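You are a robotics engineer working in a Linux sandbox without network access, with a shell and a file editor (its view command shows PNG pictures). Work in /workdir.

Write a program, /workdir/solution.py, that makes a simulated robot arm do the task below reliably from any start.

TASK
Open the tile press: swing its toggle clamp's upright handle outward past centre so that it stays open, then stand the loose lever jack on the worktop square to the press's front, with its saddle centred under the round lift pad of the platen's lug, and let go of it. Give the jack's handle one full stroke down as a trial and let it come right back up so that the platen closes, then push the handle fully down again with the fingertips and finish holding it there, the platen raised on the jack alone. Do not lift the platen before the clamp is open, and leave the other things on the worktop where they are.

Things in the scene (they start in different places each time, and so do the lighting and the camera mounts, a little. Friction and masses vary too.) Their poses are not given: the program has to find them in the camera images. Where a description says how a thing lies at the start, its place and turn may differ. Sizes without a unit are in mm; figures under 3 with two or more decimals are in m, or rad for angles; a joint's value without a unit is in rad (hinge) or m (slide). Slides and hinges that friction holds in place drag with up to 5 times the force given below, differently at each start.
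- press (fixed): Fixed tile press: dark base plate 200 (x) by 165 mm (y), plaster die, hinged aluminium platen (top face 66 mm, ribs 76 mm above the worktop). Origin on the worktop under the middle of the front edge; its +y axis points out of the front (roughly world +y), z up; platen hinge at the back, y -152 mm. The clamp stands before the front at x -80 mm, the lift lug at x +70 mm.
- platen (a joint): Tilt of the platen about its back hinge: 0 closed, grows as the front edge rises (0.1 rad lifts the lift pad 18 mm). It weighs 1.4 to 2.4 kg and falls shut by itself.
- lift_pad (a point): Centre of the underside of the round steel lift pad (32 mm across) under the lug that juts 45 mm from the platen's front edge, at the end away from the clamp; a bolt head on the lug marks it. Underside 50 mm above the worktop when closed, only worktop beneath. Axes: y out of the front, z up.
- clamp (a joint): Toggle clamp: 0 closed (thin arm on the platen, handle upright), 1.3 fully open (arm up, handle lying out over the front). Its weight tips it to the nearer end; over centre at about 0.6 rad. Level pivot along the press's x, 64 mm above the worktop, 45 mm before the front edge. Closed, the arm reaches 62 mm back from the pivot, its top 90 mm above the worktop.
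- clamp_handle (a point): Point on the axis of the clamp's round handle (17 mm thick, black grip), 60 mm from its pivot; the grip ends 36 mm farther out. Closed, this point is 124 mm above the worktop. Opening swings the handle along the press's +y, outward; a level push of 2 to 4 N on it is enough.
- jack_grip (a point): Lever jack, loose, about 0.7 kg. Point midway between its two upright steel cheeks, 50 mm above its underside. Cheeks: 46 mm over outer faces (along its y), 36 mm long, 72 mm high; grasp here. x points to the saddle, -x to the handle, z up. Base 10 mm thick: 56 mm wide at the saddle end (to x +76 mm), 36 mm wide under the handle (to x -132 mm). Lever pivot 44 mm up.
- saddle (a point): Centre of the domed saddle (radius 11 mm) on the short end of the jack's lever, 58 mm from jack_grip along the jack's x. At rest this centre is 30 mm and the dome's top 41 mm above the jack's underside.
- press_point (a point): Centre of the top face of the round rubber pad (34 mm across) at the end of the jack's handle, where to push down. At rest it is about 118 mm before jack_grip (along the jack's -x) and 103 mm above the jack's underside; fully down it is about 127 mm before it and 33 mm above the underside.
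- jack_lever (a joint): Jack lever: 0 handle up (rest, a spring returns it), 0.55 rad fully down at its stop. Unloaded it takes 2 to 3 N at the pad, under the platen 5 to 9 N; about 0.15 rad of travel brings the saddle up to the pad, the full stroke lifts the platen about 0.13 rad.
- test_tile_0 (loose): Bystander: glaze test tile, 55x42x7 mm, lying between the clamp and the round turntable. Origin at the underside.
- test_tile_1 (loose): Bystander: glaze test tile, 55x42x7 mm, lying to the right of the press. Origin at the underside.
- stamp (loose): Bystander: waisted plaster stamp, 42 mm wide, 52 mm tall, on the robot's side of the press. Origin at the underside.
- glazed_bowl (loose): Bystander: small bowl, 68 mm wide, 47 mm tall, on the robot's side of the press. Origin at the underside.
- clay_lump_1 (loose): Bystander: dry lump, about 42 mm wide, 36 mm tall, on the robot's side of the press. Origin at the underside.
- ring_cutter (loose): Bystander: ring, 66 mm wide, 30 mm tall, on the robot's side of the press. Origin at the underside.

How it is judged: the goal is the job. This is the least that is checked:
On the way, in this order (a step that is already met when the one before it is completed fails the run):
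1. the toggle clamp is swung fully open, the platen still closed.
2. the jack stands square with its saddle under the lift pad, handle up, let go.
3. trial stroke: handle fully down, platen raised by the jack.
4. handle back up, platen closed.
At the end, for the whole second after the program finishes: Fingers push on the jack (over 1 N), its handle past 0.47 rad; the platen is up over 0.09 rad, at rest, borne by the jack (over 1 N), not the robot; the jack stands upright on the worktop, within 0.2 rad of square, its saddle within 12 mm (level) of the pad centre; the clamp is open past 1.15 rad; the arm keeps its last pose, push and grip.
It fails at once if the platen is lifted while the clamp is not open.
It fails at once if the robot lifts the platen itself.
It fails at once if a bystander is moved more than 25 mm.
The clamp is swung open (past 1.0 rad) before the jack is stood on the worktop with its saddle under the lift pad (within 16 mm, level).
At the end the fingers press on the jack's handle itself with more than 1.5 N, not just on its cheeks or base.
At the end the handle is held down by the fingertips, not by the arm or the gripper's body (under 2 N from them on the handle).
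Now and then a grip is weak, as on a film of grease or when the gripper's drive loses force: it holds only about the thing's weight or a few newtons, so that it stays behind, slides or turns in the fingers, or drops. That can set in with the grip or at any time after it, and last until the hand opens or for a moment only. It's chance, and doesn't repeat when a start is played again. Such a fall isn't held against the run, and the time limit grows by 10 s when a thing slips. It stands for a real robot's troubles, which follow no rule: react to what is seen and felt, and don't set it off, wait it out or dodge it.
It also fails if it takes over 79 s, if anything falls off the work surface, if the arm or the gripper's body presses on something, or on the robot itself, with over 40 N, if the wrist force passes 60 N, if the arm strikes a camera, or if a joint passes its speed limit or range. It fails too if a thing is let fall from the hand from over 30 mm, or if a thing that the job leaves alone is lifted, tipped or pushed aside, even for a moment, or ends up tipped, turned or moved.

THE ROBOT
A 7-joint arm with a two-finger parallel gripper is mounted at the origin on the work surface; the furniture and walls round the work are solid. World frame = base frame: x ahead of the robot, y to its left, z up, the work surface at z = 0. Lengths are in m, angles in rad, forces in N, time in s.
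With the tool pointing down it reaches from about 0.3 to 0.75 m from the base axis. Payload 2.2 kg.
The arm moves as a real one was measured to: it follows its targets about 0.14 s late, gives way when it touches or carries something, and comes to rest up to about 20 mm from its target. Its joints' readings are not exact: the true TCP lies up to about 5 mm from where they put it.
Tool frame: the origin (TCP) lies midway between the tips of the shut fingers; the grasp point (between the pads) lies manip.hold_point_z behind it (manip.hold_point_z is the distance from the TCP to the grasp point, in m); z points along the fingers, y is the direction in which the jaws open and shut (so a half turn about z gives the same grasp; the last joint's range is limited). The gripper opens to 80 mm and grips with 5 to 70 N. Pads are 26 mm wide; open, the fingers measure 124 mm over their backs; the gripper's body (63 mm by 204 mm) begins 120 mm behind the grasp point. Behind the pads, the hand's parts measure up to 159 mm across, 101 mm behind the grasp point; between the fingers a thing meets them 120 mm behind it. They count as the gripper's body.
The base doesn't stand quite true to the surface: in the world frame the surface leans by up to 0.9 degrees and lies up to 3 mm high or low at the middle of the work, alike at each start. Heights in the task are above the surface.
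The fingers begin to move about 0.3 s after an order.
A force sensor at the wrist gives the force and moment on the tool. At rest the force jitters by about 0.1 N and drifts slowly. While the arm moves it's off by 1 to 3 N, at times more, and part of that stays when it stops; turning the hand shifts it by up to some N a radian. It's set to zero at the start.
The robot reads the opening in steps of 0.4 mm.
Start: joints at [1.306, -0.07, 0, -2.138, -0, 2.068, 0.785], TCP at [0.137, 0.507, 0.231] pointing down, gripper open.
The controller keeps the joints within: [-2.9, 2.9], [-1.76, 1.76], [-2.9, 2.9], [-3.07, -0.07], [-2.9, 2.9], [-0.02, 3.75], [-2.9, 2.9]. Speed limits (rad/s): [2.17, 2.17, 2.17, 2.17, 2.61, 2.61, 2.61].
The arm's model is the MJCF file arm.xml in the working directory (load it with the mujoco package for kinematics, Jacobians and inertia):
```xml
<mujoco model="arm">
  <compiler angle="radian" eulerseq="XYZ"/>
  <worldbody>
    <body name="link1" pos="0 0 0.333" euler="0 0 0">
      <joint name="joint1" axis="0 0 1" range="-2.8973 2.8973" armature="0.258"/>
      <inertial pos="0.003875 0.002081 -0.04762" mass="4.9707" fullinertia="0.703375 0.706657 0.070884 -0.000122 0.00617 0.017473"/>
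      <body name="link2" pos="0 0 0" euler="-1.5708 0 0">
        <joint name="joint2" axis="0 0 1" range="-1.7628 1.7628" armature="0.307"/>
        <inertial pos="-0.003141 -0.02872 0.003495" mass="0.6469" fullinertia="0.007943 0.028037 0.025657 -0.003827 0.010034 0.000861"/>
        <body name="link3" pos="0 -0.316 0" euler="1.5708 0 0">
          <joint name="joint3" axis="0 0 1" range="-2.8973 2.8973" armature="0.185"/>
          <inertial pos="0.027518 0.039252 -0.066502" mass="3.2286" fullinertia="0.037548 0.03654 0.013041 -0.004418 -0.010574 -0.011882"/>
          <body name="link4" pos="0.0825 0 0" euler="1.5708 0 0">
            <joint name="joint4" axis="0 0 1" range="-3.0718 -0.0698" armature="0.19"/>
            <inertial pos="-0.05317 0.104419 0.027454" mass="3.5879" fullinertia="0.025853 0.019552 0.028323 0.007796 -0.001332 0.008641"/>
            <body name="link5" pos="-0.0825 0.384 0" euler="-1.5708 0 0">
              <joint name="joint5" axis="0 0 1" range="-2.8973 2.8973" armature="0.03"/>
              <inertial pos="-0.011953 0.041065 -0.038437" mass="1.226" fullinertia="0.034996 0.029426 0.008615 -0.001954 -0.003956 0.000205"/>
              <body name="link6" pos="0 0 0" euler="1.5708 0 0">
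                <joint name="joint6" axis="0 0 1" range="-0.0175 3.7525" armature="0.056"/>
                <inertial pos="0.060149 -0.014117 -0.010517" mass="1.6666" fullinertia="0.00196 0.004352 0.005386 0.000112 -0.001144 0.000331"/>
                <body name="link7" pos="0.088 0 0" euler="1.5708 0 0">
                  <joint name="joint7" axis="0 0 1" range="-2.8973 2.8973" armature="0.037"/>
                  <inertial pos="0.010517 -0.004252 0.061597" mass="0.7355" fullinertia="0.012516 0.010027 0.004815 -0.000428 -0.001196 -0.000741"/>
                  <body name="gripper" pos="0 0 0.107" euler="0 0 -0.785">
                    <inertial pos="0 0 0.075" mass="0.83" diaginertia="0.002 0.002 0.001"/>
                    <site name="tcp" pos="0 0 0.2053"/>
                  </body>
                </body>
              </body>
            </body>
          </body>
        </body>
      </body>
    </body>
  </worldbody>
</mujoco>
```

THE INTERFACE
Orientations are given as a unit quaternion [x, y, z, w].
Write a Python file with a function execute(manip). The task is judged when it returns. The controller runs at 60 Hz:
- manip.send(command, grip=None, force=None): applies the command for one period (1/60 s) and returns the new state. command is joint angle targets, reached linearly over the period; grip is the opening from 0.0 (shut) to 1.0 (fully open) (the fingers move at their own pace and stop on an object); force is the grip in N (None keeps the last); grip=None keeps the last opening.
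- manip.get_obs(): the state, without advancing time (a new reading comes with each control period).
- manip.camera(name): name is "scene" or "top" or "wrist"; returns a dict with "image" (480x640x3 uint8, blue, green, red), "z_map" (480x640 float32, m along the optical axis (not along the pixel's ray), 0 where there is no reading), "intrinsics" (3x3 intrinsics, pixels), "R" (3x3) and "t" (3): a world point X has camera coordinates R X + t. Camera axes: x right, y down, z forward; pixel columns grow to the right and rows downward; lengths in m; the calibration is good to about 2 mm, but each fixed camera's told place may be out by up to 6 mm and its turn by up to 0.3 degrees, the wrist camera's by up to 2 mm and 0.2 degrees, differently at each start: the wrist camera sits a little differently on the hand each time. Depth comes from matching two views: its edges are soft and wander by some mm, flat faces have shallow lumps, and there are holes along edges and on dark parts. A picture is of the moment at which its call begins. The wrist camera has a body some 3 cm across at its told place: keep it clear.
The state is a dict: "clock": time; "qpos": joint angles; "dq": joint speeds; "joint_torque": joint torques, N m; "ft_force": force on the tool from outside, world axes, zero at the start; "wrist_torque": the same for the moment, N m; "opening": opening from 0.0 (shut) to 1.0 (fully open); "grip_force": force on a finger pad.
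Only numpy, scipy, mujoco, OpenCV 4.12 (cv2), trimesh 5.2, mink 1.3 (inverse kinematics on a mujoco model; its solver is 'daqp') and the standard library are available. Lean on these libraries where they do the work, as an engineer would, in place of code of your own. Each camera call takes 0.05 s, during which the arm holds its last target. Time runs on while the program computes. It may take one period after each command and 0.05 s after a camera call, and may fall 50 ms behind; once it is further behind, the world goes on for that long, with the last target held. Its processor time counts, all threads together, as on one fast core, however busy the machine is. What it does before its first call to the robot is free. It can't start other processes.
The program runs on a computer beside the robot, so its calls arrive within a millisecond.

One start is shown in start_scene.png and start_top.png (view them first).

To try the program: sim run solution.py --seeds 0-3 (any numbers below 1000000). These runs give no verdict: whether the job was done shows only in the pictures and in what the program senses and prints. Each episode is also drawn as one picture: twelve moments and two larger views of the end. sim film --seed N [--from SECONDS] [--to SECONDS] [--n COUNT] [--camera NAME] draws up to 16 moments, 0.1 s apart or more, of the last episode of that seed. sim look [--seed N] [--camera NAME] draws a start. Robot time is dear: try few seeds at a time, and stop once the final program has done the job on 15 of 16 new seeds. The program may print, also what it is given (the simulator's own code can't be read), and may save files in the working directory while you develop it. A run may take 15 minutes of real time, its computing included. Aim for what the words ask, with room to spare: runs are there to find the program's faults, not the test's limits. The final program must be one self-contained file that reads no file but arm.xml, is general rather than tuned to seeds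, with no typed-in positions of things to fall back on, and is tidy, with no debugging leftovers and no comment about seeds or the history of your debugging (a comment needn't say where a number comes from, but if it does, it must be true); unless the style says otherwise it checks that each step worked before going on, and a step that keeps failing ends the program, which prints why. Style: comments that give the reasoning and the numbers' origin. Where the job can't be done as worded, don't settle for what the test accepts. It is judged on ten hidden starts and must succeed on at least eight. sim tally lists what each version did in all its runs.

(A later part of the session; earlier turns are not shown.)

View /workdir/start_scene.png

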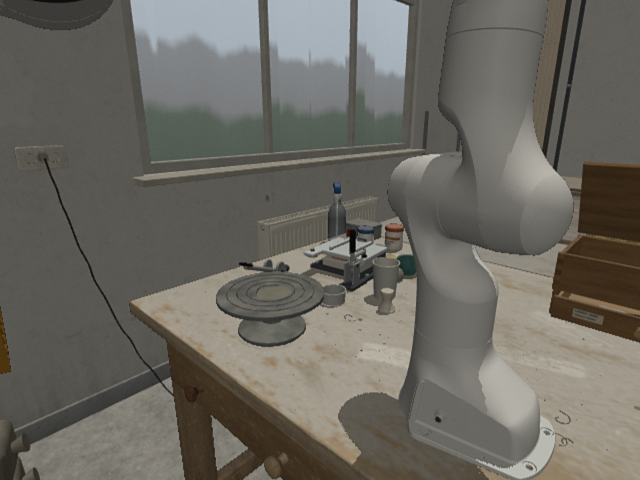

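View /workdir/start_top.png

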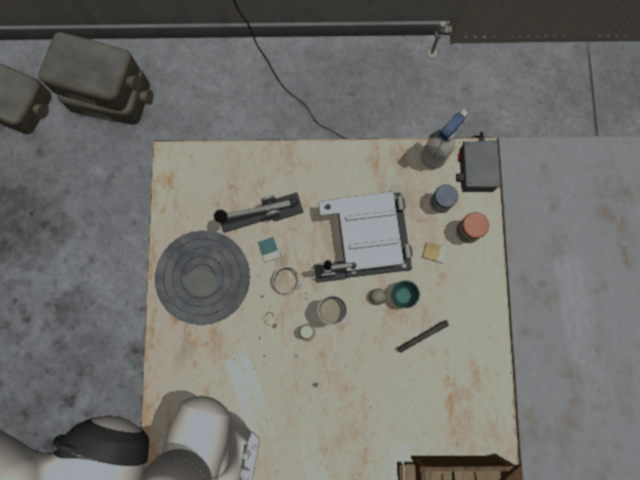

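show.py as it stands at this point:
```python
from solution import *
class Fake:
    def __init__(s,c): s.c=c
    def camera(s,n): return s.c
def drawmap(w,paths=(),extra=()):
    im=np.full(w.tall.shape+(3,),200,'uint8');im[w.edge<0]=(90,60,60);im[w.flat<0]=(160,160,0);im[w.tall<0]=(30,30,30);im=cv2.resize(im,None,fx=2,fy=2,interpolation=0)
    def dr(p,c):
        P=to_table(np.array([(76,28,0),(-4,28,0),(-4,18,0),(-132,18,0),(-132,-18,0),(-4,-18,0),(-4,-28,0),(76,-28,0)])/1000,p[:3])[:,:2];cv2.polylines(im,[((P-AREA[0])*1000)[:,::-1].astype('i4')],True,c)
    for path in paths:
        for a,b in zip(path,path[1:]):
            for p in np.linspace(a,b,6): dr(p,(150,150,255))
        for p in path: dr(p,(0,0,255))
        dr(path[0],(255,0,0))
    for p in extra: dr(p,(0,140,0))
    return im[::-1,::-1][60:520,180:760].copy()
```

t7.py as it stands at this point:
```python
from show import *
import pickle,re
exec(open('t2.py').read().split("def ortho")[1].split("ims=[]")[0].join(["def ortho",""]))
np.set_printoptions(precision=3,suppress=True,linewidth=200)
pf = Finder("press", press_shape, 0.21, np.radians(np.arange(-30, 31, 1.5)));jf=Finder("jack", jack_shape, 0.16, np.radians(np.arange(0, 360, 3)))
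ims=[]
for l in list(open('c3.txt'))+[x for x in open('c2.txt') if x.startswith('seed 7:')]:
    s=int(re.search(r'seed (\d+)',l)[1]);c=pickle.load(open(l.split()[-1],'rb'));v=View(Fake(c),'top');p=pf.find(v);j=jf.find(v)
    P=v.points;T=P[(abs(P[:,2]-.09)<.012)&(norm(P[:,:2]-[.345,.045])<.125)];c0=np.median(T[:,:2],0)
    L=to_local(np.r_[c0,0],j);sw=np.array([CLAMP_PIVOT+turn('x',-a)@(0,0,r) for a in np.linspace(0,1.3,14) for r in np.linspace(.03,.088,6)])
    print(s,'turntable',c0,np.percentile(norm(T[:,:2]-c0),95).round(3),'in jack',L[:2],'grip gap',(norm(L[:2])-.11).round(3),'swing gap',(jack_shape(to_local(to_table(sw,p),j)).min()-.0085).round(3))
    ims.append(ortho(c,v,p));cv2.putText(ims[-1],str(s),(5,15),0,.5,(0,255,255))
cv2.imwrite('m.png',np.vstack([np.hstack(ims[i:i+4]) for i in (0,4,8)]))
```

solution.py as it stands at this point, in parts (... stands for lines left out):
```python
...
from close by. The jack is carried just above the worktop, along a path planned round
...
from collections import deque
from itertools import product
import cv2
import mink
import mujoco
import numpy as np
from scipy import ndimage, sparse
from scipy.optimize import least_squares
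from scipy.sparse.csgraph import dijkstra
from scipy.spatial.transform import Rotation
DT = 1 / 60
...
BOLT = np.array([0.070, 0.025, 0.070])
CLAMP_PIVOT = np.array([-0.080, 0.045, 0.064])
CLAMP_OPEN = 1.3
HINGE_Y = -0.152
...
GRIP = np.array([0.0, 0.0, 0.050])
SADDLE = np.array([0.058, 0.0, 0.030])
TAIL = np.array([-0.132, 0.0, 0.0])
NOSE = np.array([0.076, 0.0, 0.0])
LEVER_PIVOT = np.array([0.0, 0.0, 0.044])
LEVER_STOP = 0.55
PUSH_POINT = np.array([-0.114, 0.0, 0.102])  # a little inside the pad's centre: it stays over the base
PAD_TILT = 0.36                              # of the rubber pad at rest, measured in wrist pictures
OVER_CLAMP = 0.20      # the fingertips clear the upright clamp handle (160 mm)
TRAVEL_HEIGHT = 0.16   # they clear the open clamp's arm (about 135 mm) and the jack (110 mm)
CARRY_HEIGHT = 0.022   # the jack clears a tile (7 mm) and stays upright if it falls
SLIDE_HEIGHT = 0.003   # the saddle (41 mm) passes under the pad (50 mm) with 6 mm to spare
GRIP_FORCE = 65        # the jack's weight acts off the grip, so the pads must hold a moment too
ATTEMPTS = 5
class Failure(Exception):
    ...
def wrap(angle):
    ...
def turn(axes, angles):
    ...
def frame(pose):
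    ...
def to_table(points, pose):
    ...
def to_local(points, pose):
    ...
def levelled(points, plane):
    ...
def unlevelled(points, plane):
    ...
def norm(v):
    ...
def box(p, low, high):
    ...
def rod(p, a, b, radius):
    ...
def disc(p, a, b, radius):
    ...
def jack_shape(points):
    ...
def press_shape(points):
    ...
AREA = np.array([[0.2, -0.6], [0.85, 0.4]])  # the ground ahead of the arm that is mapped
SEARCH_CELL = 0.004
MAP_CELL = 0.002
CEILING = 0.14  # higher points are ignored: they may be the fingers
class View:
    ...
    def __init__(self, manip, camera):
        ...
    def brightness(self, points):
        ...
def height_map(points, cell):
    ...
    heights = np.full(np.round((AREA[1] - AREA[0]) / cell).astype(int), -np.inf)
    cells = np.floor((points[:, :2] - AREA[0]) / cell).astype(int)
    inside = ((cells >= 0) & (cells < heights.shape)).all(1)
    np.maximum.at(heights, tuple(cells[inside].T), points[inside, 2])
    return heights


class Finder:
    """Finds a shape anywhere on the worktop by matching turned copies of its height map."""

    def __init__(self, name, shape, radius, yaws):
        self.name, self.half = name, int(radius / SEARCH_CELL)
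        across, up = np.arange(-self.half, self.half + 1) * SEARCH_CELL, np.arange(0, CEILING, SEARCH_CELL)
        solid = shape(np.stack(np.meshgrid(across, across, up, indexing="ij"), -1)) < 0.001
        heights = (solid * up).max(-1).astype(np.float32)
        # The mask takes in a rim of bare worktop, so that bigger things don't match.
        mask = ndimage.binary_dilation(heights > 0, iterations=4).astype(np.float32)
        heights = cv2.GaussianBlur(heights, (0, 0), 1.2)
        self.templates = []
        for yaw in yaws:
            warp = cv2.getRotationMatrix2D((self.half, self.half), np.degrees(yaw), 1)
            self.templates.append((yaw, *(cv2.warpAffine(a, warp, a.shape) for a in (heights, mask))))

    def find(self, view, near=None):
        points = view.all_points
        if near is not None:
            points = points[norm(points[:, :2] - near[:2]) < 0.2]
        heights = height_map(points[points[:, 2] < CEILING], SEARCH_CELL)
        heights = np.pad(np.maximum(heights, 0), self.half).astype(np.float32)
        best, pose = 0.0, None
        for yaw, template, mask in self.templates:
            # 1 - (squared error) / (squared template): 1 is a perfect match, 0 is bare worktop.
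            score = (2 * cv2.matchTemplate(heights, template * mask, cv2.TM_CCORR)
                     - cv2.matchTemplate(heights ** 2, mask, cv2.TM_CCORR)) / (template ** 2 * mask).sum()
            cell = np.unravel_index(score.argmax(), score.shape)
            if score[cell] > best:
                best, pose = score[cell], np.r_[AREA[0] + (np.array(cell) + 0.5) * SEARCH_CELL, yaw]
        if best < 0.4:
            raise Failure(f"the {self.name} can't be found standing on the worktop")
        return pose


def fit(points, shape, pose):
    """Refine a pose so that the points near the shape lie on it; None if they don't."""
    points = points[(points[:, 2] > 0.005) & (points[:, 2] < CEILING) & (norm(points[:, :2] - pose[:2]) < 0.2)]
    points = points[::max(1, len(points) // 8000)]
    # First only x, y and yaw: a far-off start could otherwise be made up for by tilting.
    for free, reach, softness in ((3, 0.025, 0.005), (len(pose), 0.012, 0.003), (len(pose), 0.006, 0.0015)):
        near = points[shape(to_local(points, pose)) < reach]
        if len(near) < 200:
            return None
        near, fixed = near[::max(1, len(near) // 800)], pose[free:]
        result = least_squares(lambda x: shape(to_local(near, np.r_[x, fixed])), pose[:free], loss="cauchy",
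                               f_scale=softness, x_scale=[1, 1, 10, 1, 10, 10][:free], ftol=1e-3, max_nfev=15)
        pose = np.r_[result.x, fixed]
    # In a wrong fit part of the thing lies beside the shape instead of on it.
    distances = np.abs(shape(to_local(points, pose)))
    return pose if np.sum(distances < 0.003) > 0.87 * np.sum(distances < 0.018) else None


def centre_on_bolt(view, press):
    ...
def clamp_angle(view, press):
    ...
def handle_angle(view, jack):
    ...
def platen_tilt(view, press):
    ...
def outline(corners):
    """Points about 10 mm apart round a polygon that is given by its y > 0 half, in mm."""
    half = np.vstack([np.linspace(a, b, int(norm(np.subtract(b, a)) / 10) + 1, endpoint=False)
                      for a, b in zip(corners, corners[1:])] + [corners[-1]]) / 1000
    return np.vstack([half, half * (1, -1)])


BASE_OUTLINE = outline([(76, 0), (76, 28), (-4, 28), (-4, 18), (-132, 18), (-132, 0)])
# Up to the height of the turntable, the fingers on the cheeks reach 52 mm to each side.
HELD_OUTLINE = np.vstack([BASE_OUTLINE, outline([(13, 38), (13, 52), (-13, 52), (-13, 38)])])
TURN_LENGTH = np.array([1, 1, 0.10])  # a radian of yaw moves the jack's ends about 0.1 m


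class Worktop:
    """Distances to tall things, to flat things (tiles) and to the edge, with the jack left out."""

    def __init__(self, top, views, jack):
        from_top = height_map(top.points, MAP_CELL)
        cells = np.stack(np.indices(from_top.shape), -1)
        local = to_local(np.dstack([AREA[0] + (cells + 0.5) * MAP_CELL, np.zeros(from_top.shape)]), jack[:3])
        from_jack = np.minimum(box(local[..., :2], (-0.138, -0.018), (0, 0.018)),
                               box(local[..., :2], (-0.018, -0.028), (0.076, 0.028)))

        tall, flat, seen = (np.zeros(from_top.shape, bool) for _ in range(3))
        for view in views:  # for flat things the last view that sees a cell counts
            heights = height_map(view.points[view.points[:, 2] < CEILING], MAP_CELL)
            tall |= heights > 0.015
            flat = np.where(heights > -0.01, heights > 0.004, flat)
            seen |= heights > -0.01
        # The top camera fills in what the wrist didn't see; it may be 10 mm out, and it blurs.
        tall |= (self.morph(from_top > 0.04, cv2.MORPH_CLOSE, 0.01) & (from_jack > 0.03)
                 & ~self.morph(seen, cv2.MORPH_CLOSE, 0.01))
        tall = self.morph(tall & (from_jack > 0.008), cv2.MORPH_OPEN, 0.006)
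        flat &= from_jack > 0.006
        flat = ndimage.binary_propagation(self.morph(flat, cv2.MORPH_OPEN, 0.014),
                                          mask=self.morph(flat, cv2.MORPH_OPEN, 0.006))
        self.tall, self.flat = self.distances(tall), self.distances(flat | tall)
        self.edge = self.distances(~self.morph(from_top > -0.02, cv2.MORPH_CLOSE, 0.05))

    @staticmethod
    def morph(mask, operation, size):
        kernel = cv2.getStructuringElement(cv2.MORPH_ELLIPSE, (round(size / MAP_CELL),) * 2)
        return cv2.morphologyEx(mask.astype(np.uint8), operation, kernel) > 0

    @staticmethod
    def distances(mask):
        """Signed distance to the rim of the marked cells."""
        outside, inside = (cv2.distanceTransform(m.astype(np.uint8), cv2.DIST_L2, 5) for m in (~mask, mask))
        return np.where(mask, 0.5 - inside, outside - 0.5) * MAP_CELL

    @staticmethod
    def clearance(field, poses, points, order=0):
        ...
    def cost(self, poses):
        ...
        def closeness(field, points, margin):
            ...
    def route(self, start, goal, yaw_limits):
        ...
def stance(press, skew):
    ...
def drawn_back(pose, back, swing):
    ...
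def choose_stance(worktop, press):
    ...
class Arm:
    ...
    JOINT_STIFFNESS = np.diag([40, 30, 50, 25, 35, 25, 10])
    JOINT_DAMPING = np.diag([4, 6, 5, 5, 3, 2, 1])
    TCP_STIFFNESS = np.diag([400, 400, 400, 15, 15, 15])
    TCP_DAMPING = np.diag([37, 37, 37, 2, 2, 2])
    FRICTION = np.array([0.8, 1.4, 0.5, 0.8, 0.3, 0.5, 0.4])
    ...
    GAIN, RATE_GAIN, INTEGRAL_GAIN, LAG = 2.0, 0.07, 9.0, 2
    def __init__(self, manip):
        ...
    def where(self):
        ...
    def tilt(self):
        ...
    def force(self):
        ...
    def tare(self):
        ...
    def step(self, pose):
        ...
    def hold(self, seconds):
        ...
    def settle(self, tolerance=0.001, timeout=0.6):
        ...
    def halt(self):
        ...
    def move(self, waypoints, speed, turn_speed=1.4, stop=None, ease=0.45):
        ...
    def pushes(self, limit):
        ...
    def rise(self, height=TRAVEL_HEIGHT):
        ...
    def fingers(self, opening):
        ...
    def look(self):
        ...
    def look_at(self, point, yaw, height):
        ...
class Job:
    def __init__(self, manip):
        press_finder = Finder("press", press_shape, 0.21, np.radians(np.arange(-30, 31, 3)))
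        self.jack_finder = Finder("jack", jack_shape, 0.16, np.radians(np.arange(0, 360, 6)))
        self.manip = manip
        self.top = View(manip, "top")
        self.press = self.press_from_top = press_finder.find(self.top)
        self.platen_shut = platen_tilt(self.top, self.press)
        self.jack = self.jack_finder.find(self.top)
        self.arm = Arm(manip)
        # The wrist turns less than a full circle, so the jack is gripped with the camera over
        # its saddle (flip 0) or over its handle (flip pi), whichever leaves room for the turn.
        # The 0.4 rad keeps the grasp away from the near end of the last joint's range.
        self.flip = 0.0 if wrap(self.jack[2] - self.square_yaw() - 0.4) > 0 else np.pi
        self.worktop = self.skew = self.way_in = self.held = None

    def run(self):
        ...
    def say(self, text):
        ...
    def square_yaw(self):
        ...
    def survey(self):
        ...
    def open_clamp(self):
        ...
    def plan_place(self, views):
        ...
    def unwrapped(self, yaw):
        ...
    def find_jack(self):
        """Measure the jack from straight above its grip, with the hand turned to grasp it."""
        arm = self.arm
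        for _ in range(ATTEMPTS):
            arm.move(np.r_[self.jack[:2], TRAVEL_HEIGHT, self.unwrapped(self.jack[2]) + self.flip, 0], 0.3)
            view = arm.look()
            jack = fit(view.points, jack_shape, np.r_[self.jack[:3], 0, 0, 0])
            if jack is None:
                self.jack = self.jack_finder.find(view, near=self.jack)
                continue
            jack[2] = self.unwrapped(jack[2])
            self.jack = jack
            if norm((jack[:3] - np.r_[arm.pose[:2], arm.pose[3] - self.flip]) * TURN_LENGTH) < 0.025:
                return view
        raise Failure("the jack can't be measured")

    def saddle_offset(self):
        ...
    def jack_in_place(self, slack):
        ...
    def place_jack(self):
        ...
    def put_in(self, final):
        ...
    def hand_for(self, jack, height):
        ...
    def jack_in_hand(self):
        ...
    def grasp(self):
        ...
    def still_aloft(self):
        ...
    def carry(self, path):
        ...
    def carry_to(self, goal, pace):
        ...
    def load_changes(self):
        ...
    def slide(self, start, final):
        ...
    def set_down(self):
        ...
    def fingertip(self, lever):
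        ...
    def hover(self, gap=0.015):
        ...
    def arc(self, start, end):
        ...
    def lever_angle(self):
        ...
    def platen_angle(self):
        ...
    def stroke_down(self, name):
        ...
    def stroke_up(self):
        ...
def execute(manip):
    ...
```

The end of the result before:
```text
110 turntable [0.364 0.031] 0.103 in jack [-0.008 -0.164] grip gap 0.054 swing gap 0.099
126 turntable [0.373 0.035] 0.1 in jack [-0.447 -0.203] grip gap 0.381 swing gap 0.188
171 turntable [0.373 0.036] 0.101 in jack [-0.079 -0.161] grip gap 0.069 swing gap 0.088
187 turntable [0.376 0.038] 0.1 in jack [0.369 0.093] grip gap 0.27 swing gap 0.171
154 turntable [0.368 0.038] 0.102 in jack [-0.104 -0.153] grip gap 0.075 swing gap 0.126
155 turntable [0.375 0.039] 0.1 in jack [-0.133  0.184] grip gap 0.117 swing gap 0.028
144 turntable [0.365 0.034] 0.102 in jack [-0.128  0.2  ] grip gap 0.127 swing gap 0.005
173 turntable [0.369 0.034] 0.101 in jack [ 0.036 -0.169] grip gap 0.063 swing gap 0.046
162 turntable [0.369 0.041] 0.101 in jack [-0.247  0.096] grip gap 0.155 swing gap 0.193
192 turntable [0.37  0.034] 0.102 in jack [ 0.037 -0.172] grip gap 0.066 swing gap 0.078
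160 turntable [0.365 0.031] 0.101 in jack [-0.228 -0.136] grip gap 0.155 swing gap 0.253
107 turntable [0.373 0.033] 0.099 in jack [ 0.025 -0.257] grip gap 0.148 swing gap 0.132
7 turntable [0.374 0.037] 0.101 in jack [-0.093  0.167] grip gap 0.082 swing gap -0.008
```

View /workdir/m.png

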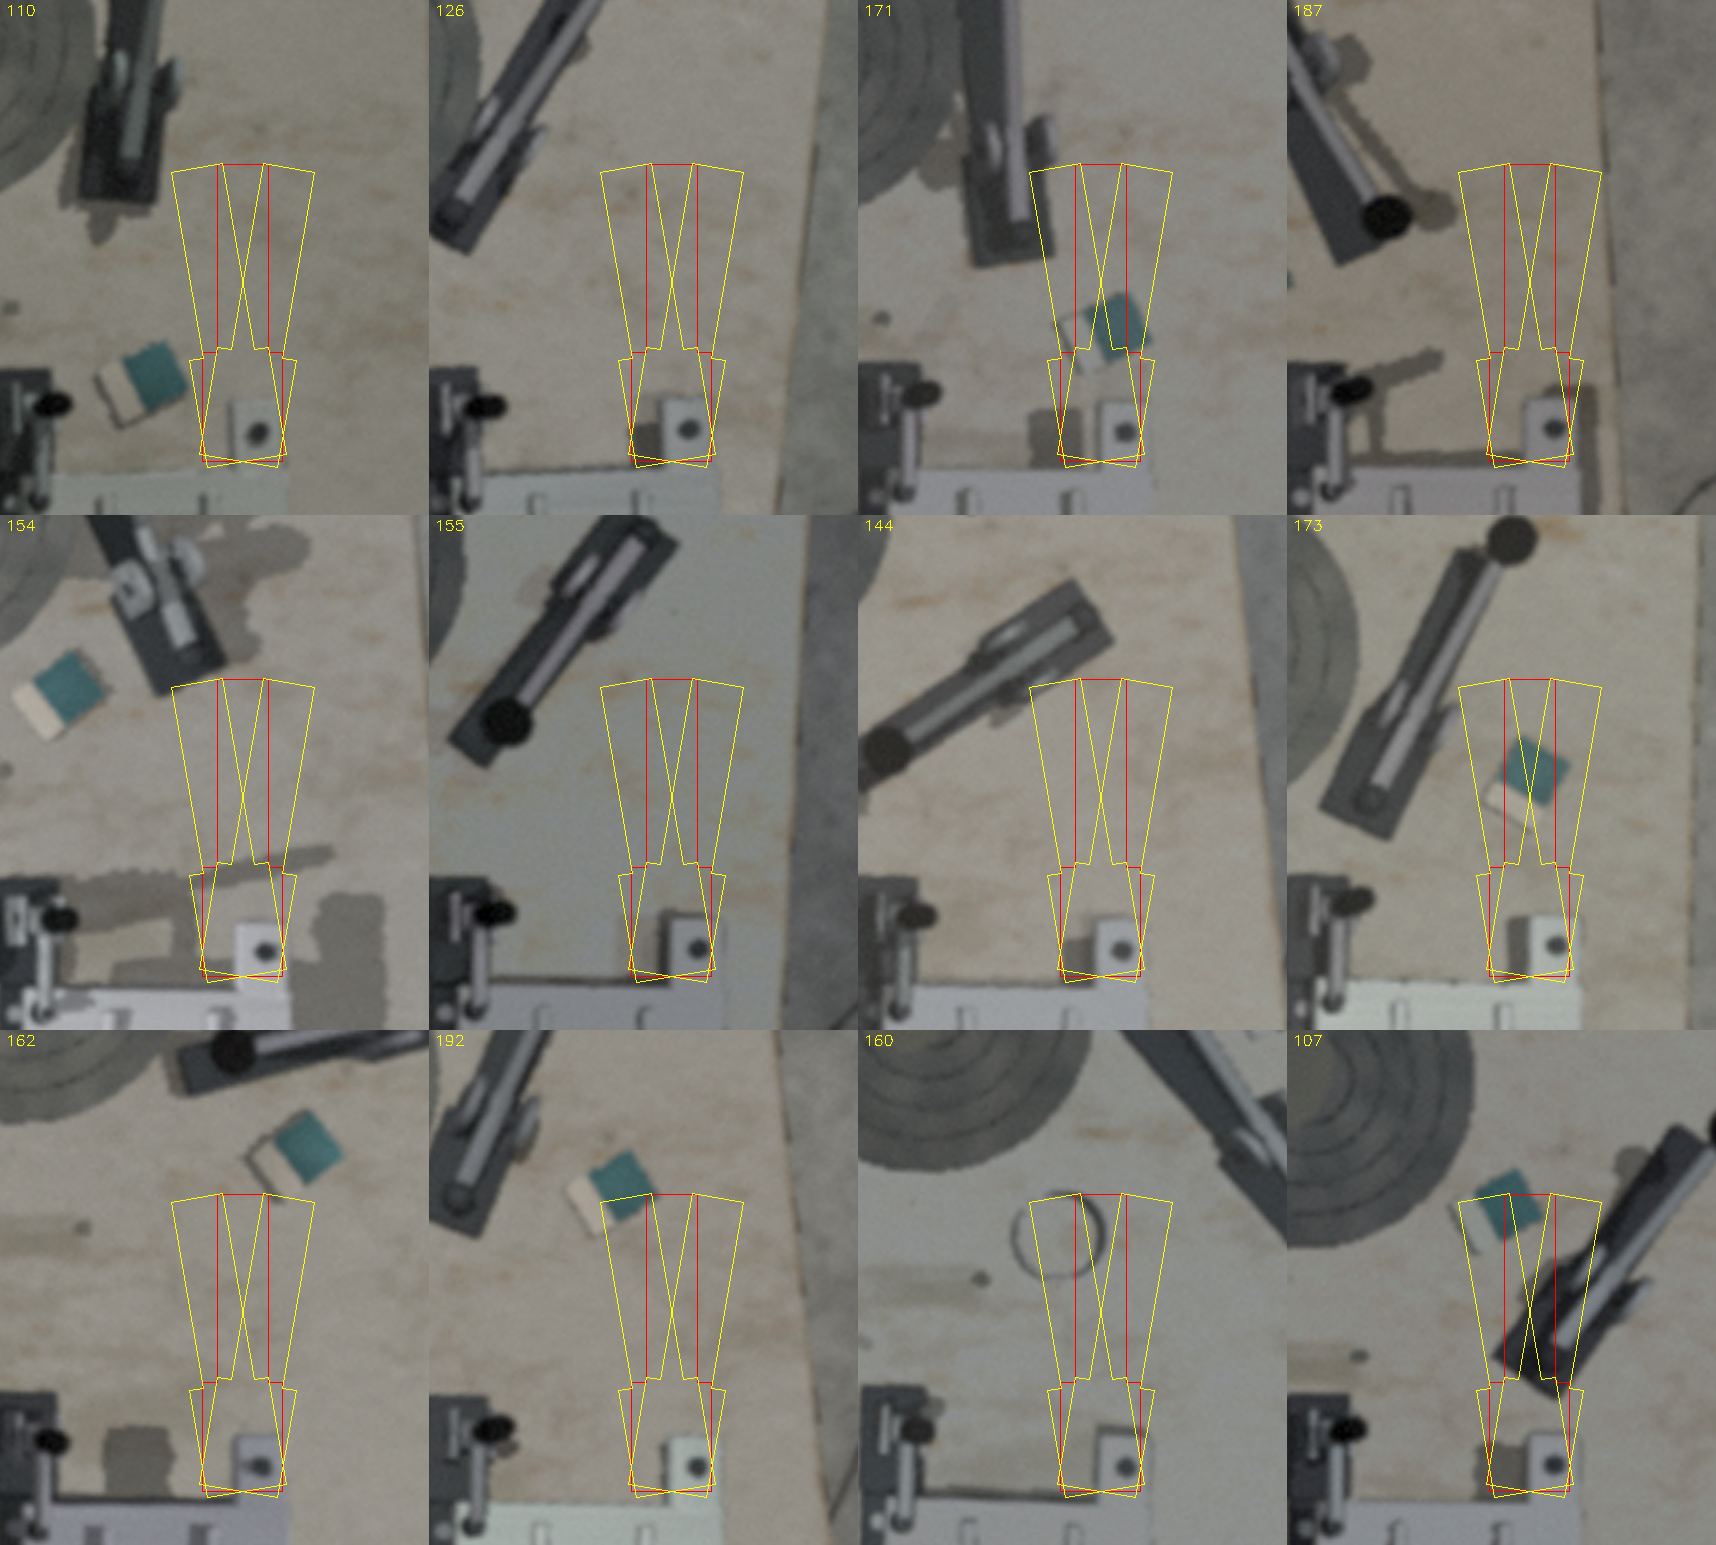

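```bash
cd /workdir; python - <<'E'
exec(open('ed.py').read())
rep('''    def __init__(self, name, shape, radius, yaws):
        self.name, self.half = name, int(radius / SEARCH_CELL)
''','''    def __init__(self, name, shape, radius, yaws, slender=False):
        self.name, self.half, self.slender = name, int(radius / SEARCH_CELL), slender
''')
rep('''        heights = np.pad(np.maximum(heights, 0), self.half).astype(np.float32)
''','''        if self.slender:  # broad things close beside it would spoil the match, so they are wiped
            broad = morph(morph(heights > 0.04, cv2.MORPH_CLOSE, 3), cv2.MORPH_OPEN, 19)
            heights[morph(broad, cv2.MORPH_DILATE, 5)] = 0
        heights = np.pad(np.maximum(heights, 0), self.half).astype(np.float32)
''')
rep('''class Finder:''','''def morph(mask, operation, cells):
    kernel = cv2.getStructuringElement(cv2.MORPH_ELLIPSE, (cells, cells))
    return cv2.morphologyEx(mask.astype(np.uint8), operation, kernel) > 0


class Finder:''')
between("    @staticmethod\n    def morph","    @staticmethod\n    def distances","")
for a,b in (("cv2.MORPH_CLOSE, 0.01) & (from","cv2.MORPH_CLOSE, 5) & (from"),("cv2.MORPH_CLOSE, 0.01))","cv2.MORPH_CLOSE, 5))"),("0.008), cv2.MORPH_OPEN, 0.006)","0.008), cv2.MORPH_OPEN, 3)"),("cv2.MORPH_OPEN, 0.014)","cv2.MORPH_OPEN, 7)"),("cv2.MORPH_OPEN, 0.006))","cv2.MORPH_OPEN, 3))"),("cv2.MORPH_CLOSE, 0.05)","cv2.MORPH_CLOSE, 25)")): rep(a,b)
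s=s.replace("self.morph(","morph(")
rep("np.radians(np.arange(0, 360, 6)))","np.radians(np.arange(0, 360, 6)), slender=True)")
save()
E
cat > t8.py <<'E'
from show import *
import pickle,re,solution
src=open('solution.py').read().replace("        if best < 0.4:","        self.best=best\n        if best < 0.0:");exec(src)
np.set_printoptions(precision=3,suppress=True,linewidth=200)
pf = Finder("press", press_shape, 0.21, np.radians(np.arange(-30, 31, 3)));jf=Finder("jack", jack_shape, 0.16, np.radians(np.arange(0, 360, 6)),True)
for l in list(open('c3.txt'))+list(open('c2.txt')):
    s=int(re.search(r'seed (\d+)',l)[1]);c=pickle.load(open(l.split()[-1],'rb'));v=View(Fake(c),'top');p=pf.find(v);j=jf.find(v);b=jf.best
    P=v.points;T=P[(abs(P[:,2]-.09)<.012)&(norm(P[:,:2]-[.37,.036])<.125)];c0=np.median(T[:,:2],0);L=to_local(np.r_[c0,0],j)
    v.all_points=v.all_points[jack_shape(to_local(v.all_points*[1,1,0],j))>.025];k=jf.find(v)
    print(s,j,round(b,2),'second',k,round(jf.best,2),'tt',L[:2],(norm(L[:2])-.112).round(3))
E
python t8.py
```

```text
110 [0.522 0.006 4.608] 0.74 second [ 0.638 -0.342  5.131] 0.58 tt [-0.007 -0.157] 0.046
126 [0.526 0.01  4.294] 0.73 second [ 0.738 -0.274  5.341] 0.55 tt [ 0.039 -0.14 ] 0.034
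171 [ 0.542 -0.034  4.817] 0.7 second [ 0.622 -0.106  1.361] 0.55 tt [-0.084 -0.154] 0.063
187 [0.534 0.074 1.99 ] 0.66 second [ 0.702 -0.066  1.466] 0.53 tt [0.027 0.152] 0.042
154 [ 0.546 -0.018  5.027] 0.65 second [ 0.694 -0.218  0.524] 0.6 tt [-0.104 -0.148] 0.069
155 [0.602 0.038 0.942] 0.71 second [ 0.734 -0.306  5.236] 0.59 tt [-0.131  0.177] 0.108
144 [ 0.57  -0.082  0.524] 0.76 second [ 0.65  -0.398  5.027] 0.6 tt [-0.119  0.2  ] 0.12
173 [ 0.538 -0.002  4.294] 0.69 second [ 0.682 -0.262  5.131] 0.58 tt [ 0.037 -0.163] 0.055
162 [0.634 0.026 0.314] 0.68 second [ 0.642 -0.362  5.55 ] 0.61 tt [-0.244  0.094] 0.149
192 [ 0.542 -0.002  4.294] 0.67 second [ 0.694 -0.362  5.131] 0.53 tt [ 0.037 -0.165] 0.057
160 [ 0.618 -0.034  5.445] 0.69 second [ 0.594 -0.366  5.236] 0.65 tt [-0.212 -0.144] 0.144
107 [ 0.606 -0.086  4.189] 0.7 second [ 0.666 -0.282  5.655] 0.58 tt [ 0.013 -0.252] 0.141
2 [0.59  0.062 2.513] 0.64 second [ 0.706 -0.382  5.131] 0.57 tt [0.152 0.142] 0.096
3 [0.578 0.066 5.55 ] 0.58 second [ 0.722 -0.29   5.341] 0.57 tt [-0.124 -0.16 ] 0.091
4 [0.646 0.078 1.676] 0.65 second [ 0.694 -0.342  5.236] 0.6 tt [-0.013  0.276] 0.164
5 [0.594 0.002 2.723] 0.64 second [ 0.63  -0.362  5.236] 0.6 tt [0.209 0.06 ] 0.106
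6 [0.654 0.002 4.503] 0.6 second [ 0.69  -0.366  5.236] 0.56 tt [ 0.03  -0.276] 0.166
7 [0.566 0.034 1.047] 0.71 second [ 0.722 -0.294  5.236] 0.55 tt [-0.092  0.16 ] 0.072
8 [ 0.626 -0.086  4.189] 0.59 second [ 0.486 -0.082  1.361] 0.53 tt [ 0.023 -0.275] 0.164
9 [0.646 0.114 0.628] 0.76 second [ 0.654 -0.298  5.341] 0.59 tt [-0.256  0.089] 0.159
10 [ 0.638 -0.07   5.445] 0.68 second [ 0.674 -0.35   5.131] 0.58 tt [-0.253 -0.122] 0.169
11 [ 0.538 -0.022  1.466] 0.61 second [ 0.618 -0.098  1.257] 0.6 tt [0.037 0.172] 0.064
12 [ 0.722 -0.294  5.131] 0.58 second [0.598 0.086 3.037] 0.57 tt [-0.443 -0.179] 0.366
13 [0.55  0.07  2.199] 0.59 second [ 0.666 -0.294  5.131] 0.57 tt [0.07  0.155] 0.058
14 [0.602 0.094 1.885] 0.67 second [ 0.658 -0.374  5.341] 0.62 tt [0.017 0.233] 0.122
15 [ 0.63  -0.058  4.503] 0.68 second [ 0.686 -0.342  5.131] 0.59 tt [-0.041 -0.266] 0.157
16 [0.666 0.026 0.733] 0.73 second [ 0.606 -0.386  5.131] 0.56 tt [-0.217  0.197] 0.181
17 [0.602 0.006 4.608] 0.68 second [ 0.566 -0.382  3.142] 0.54 tt [-0.008 -0.231] 0.119
18 [ 0.598 -0.018  4.503] 0.63 second [ 0.718 -0.33   5.131] 0.58 tt [-0.012 -0.225] 0.114
19 [0.63  0.022 4.712] 0.65 second [ 0.69  -0.33   5.236] 0.6 tt [-0.02  -0.247] 0.136
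20 [0.566 0.09  1.257] 0.7 second [ 0.686 -0.338  5.445] 0.6 tt [-0.12   0.161] 0.089
21 [0.59  0.03  4.922] 0.71 second [ 0.694 -0.358  5.236] 0.58 tt [-0.051 -0.201] 0.096
22 [ 0.682 -0.006  1.361] 0.64 second [ 0.726 -0.306  5.55 ] 0.56 tt [-0.026  0.305] 0.194
23 [ 0.71  -0.026  1.571] 0.61 second [ 0.686 -0.354  5.341] 0.61 tt [0.057 0.33 ] 0.223
24 [0.578 0.014 1.885] 0.62 second [ 0.602 -0.35   5.236] 0.61 tt [0.091 0.186] 0.095
25 [ 0.574 -0.006  3.246] 0.69 second [ 0.59  -0.402  4.922] 0.58 tt [ 0.196 -0.06 ] 0.093
```

```bash
cd /workdir; python - <<'E'
exec(open('ed.py').read())
rep('''    def __init__(self, name, shape, radius, yaws, slender=False):
        self.name, self.half, self.slender = name, int(radius / SEARCH_CELL), slender
''','''    def __init__(self, name, shape, radius, yaws):
        self.name, self.half = name, int(radius / SEARCH_CELL)
''')
between("    def find(self, view, near=None):","        heights = np.pad(",'''    def find(self, heights):
''')
rep('''def fit(points, shape, pose):''','''def search_map(view):
    return height_map(view.all_points[view.all_points[:, 2] < CEILING], SEARCH_CELL)


def slender_things(view, press):
    """A search map without the press and other broad things, whose edges can pass for the jack."""
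    heights = search_map(view)
    broad = morph(morph(heights > 0.04, cv2.MORPH_CLOSE, 3), cv2.MORPH_OPEN, 19)
    p = 1000 * to_local(cell_centres(heights, SEARCH_CELL), press)[..., :2]
    from_press = np.min([box(p, (-110, -180), (110, 0)), box(p, (52, 0), (88, 45)), box(p, (-104, 0), (-55, 78))], 0)
    return np.where(morph(broad, cv2.MORPH_DILATE, 5) | (from_press < 12), 0, heights)


def fit(points, shape, pose):''')
rep('''def morph(mask,''','''def cell_centres(grid, cell):
    return np.dstack([AREA[0] + (np.dstack(np.indices(grid.shape)) + 0.5) * cell, np.zeros(grid.shape)])


def morph(mask,''')
between("        cells = np.stack(np.indices(from_top.shape), -1)","        from_jack =","        local = to_local(cell_centres(from_top, MAP_CELL), jack[:3])\n")
rep(", slender=True)",")")
rep("press_finder.find(self.top)","press_finder.find(search_map(self.top))")
rep("self.jack_finder.find(self.top)","self.jack_finder.find(slender_things(self.top, self.press))")
rep("self.jack_finder.find(view, near=self.jack)","self.jack_finder.find(slender_things(view, self.press))")
save()
E
sed -i 's/,True)$/)/; s/pf.find(v)/pf.find(search_map(v))/; s/jf.find(v)/jf.find(slender_things(v,p))/g' t8.py; python t8.py; python - <<'E'
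from show import *
import pickle,re
pf = Finder("press", press_shape, 0.21, np.radians(np.arange(-30, 31, 3)));ims=[]
for l in list(open('c3.txt'))[:4]+list(open('c2.txt'))[9:13]:
    v=View(Fake(pickle.load(open(l.split()[-1],'rb'))),'top');h=slender_things(v,pf.find(search_map(v)));ims.append(cv2.resize(cv2.applyColorMap(np.clip(h/.12*255,0,255).astype('u1'),cv2.COLORMAP_TURBO)[::-1,::-1],None,fx=2,fy=2,interpolation=0))
cv2.imwrite('m.png',np.vstack([np.hstack(ims[:4]),np.hstack(ims[4:])]))
E
```

View /workdir/m.png

```text
110 [0.522 0.006 4.608] 0.74 second [ 0.454 -0.526  2.932] 0.54 tt [-0.007 -0.157] 0.046
126 [0.526 0.01  4.294] 0.73 second [ 0.326 -0.454  4.189] 0.5 tt [ 0.039 -0.14 ] 0.034
171 [ 0.542 -0.034  4.817] 0.7 second [ 0.254 -0.166  2.932] 0.53 tt [-0.084 -0.154] 0.063
187 [0.534 0.074 1.99 ] 0.66 second [ 0.39  -0.342  1.361] 0.51 tt [0.027 0.152] 0.042
154 [ 0.546 -0.018  5.027] 0.65 second [ 0.29  -0.154  0.942] 0.49 tt [-0.104 -0.148] 0.069
155 [0.602 0.038 0.942] 0.71 second [ 0.506 -0.458  2.199] 0.52 tt [-0.131  0.177] 0.108
144 [ 0.57  -0.082  0.524] 0.76 second [ 0.358 -0.322  4.608] 0.52 tt [-0.119  0.2  ] 0.12
173 [ 0.538 -0.002  4.294] 0.69 second [ 0.394 -0.342  5.76 ] 0.52 tt [ 0.037 -0.163] 0.055
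162 [0.634 0.026 0.314] 0.68 second [ 0.358 -0.182  1.047] 0.48 tt [-0.244  0.094] 0.149
192 [ 0.542 -0.002  4.294] 0.67 second [ 0.374 -0.318  4.503] 0.5 tt [ 0.037 -0.165] 0.057
160 [ 0.618 -0.034  5.445] 0.69 second [ 0.318 -0.166  1.466] 0.5 tt [-0.212 -0.144] 0.144
107 [ 0.606 -0.086  4.189] 0.7 second [ 0.346 -0.126  0.733] 0.51 tt [ 0.013 -0.252] 0.141
2 [0.59  0.062 2.513] 0.64 second [ 0.414 -0.314  6.074] 0.47 tt [0.152 0.142] 0.096
3 [0.578 0.066 5.55 ] 0.58 second [ 0.35  -0.378  5.027] 0.49 tt [-0.124 -0.16 ] 0.091
4 [0.646 0.078 1.676] 0.65 second [ 0.358 -0.326  4.398] 0.48 tt [-0.013  0.276] 0.164
5 [0.594 0.002 2.723] 0.64 second [ 0.35  -0.47   5.027] 0.49 tt [0.209 0.06 ] 0.106
6 [0.654 0.002 4.503] 0.6 second [ 0.358 -0.174  1.257] 0.49 tt [ 0.03  -0.276] 0.166
7 [0.566 0.034 1.047] 0.71 second [ 0.382 -0.462  5.027] 0.5 tt [-0.092  0.16 ] 0.072
8 [ 0.626 -0.09   4.189] 0.62 second [ 0.366 -0.358  5.445] 0.49 tt [ 0.019 -0.277] 0.166
9 [0.646 0.114 0.628] 0.76 second [ 0.366 -0.398  5.027] 0.55 tt [-0.256  0.089] 0.159
10 [ 0.638 -0.07   5.445] 0.68 second [ 0.33  -0.162  1.466] 0.48 tt [-0.253 -0.122] 0.169
11 [ 0.538 -0.022  1.466] 0.61 second [ 0.342 -0.47   4.817] 0.49 tt [0.037 0.172] 0.064
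12 [0.598 0.086 3.037] 0.57 second [ 0.386 -0.578  3.037] 0.51 tt [0.213 0.07 ] 0.113
13 [0.55  0.07  2.199] 0.59 second [ 0.382 -0.302  4.922] 0.49 tt [0.07  0.155] 0.058
14 [0.602 0.094 1.885] 0.67 second [ 0.39  -0.554  2.827] 0.52 tt [0.017 0.233] 0.122
15 [ 0.63  -0.058  4.503] 0.68 second [ 0.386 -0.59   3.142] 0.51 tt [-0.041 -0.266] 0.157
16 [0.666 0.026 0.733] 0.73 second [ 0.338 -0.178  1.361] 0.51 tt [-0.217  0.197] 0.181
17 [0.602 0.006 4.608] 0.68 second [ 0.382 -0.578  3.037] 0.54 tt [-0.008 -0.231] 0.119
18 [ 0.598 -0.018  4.503] 0.63 second [ 0.386 -0.59   3.142] 0.52 tt [-0.012 -0.225] 0.114
19 [0.63  0.022 4.712] 0.65 second [ 0.318 -0.09   1.99 ] 0.52 tt [-0.02  -0.247] 0.136
20 [0.566 0.09  1.257] 0.7 second [ 0.382 -0.446  4.712] 0.51 tt [-0.12   0.161] 0.089
21 [0.59  0.03  4.922] 0.71 second [ 0.358 -0.346  4.398] 0.49 tt [-0.051 -0.201] 0.096
22 [ 0.682 -0.006  1.361] 0.64 second [ 0.382 -0.306  4.712] 0.52 tt [-0.026  0.305] 0.194
23 [ 0.71  -0.026  1.571] 0.61 second [ 0.346 -0.454  4.398] 0.54 tt [0.057 0.33 ] 0.223
24 [0.578 0.014 1.885] 0.62 second [ 0.47  -0.498  2.723] 0.52 tt [0.091 0.186] 0.095
25 [ 0.574 -0.006  3.246] 0.69 second [ 0.386 -0.166  0.209] 0.49 tt [ 0.196 -0.06 ] 0.093
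```

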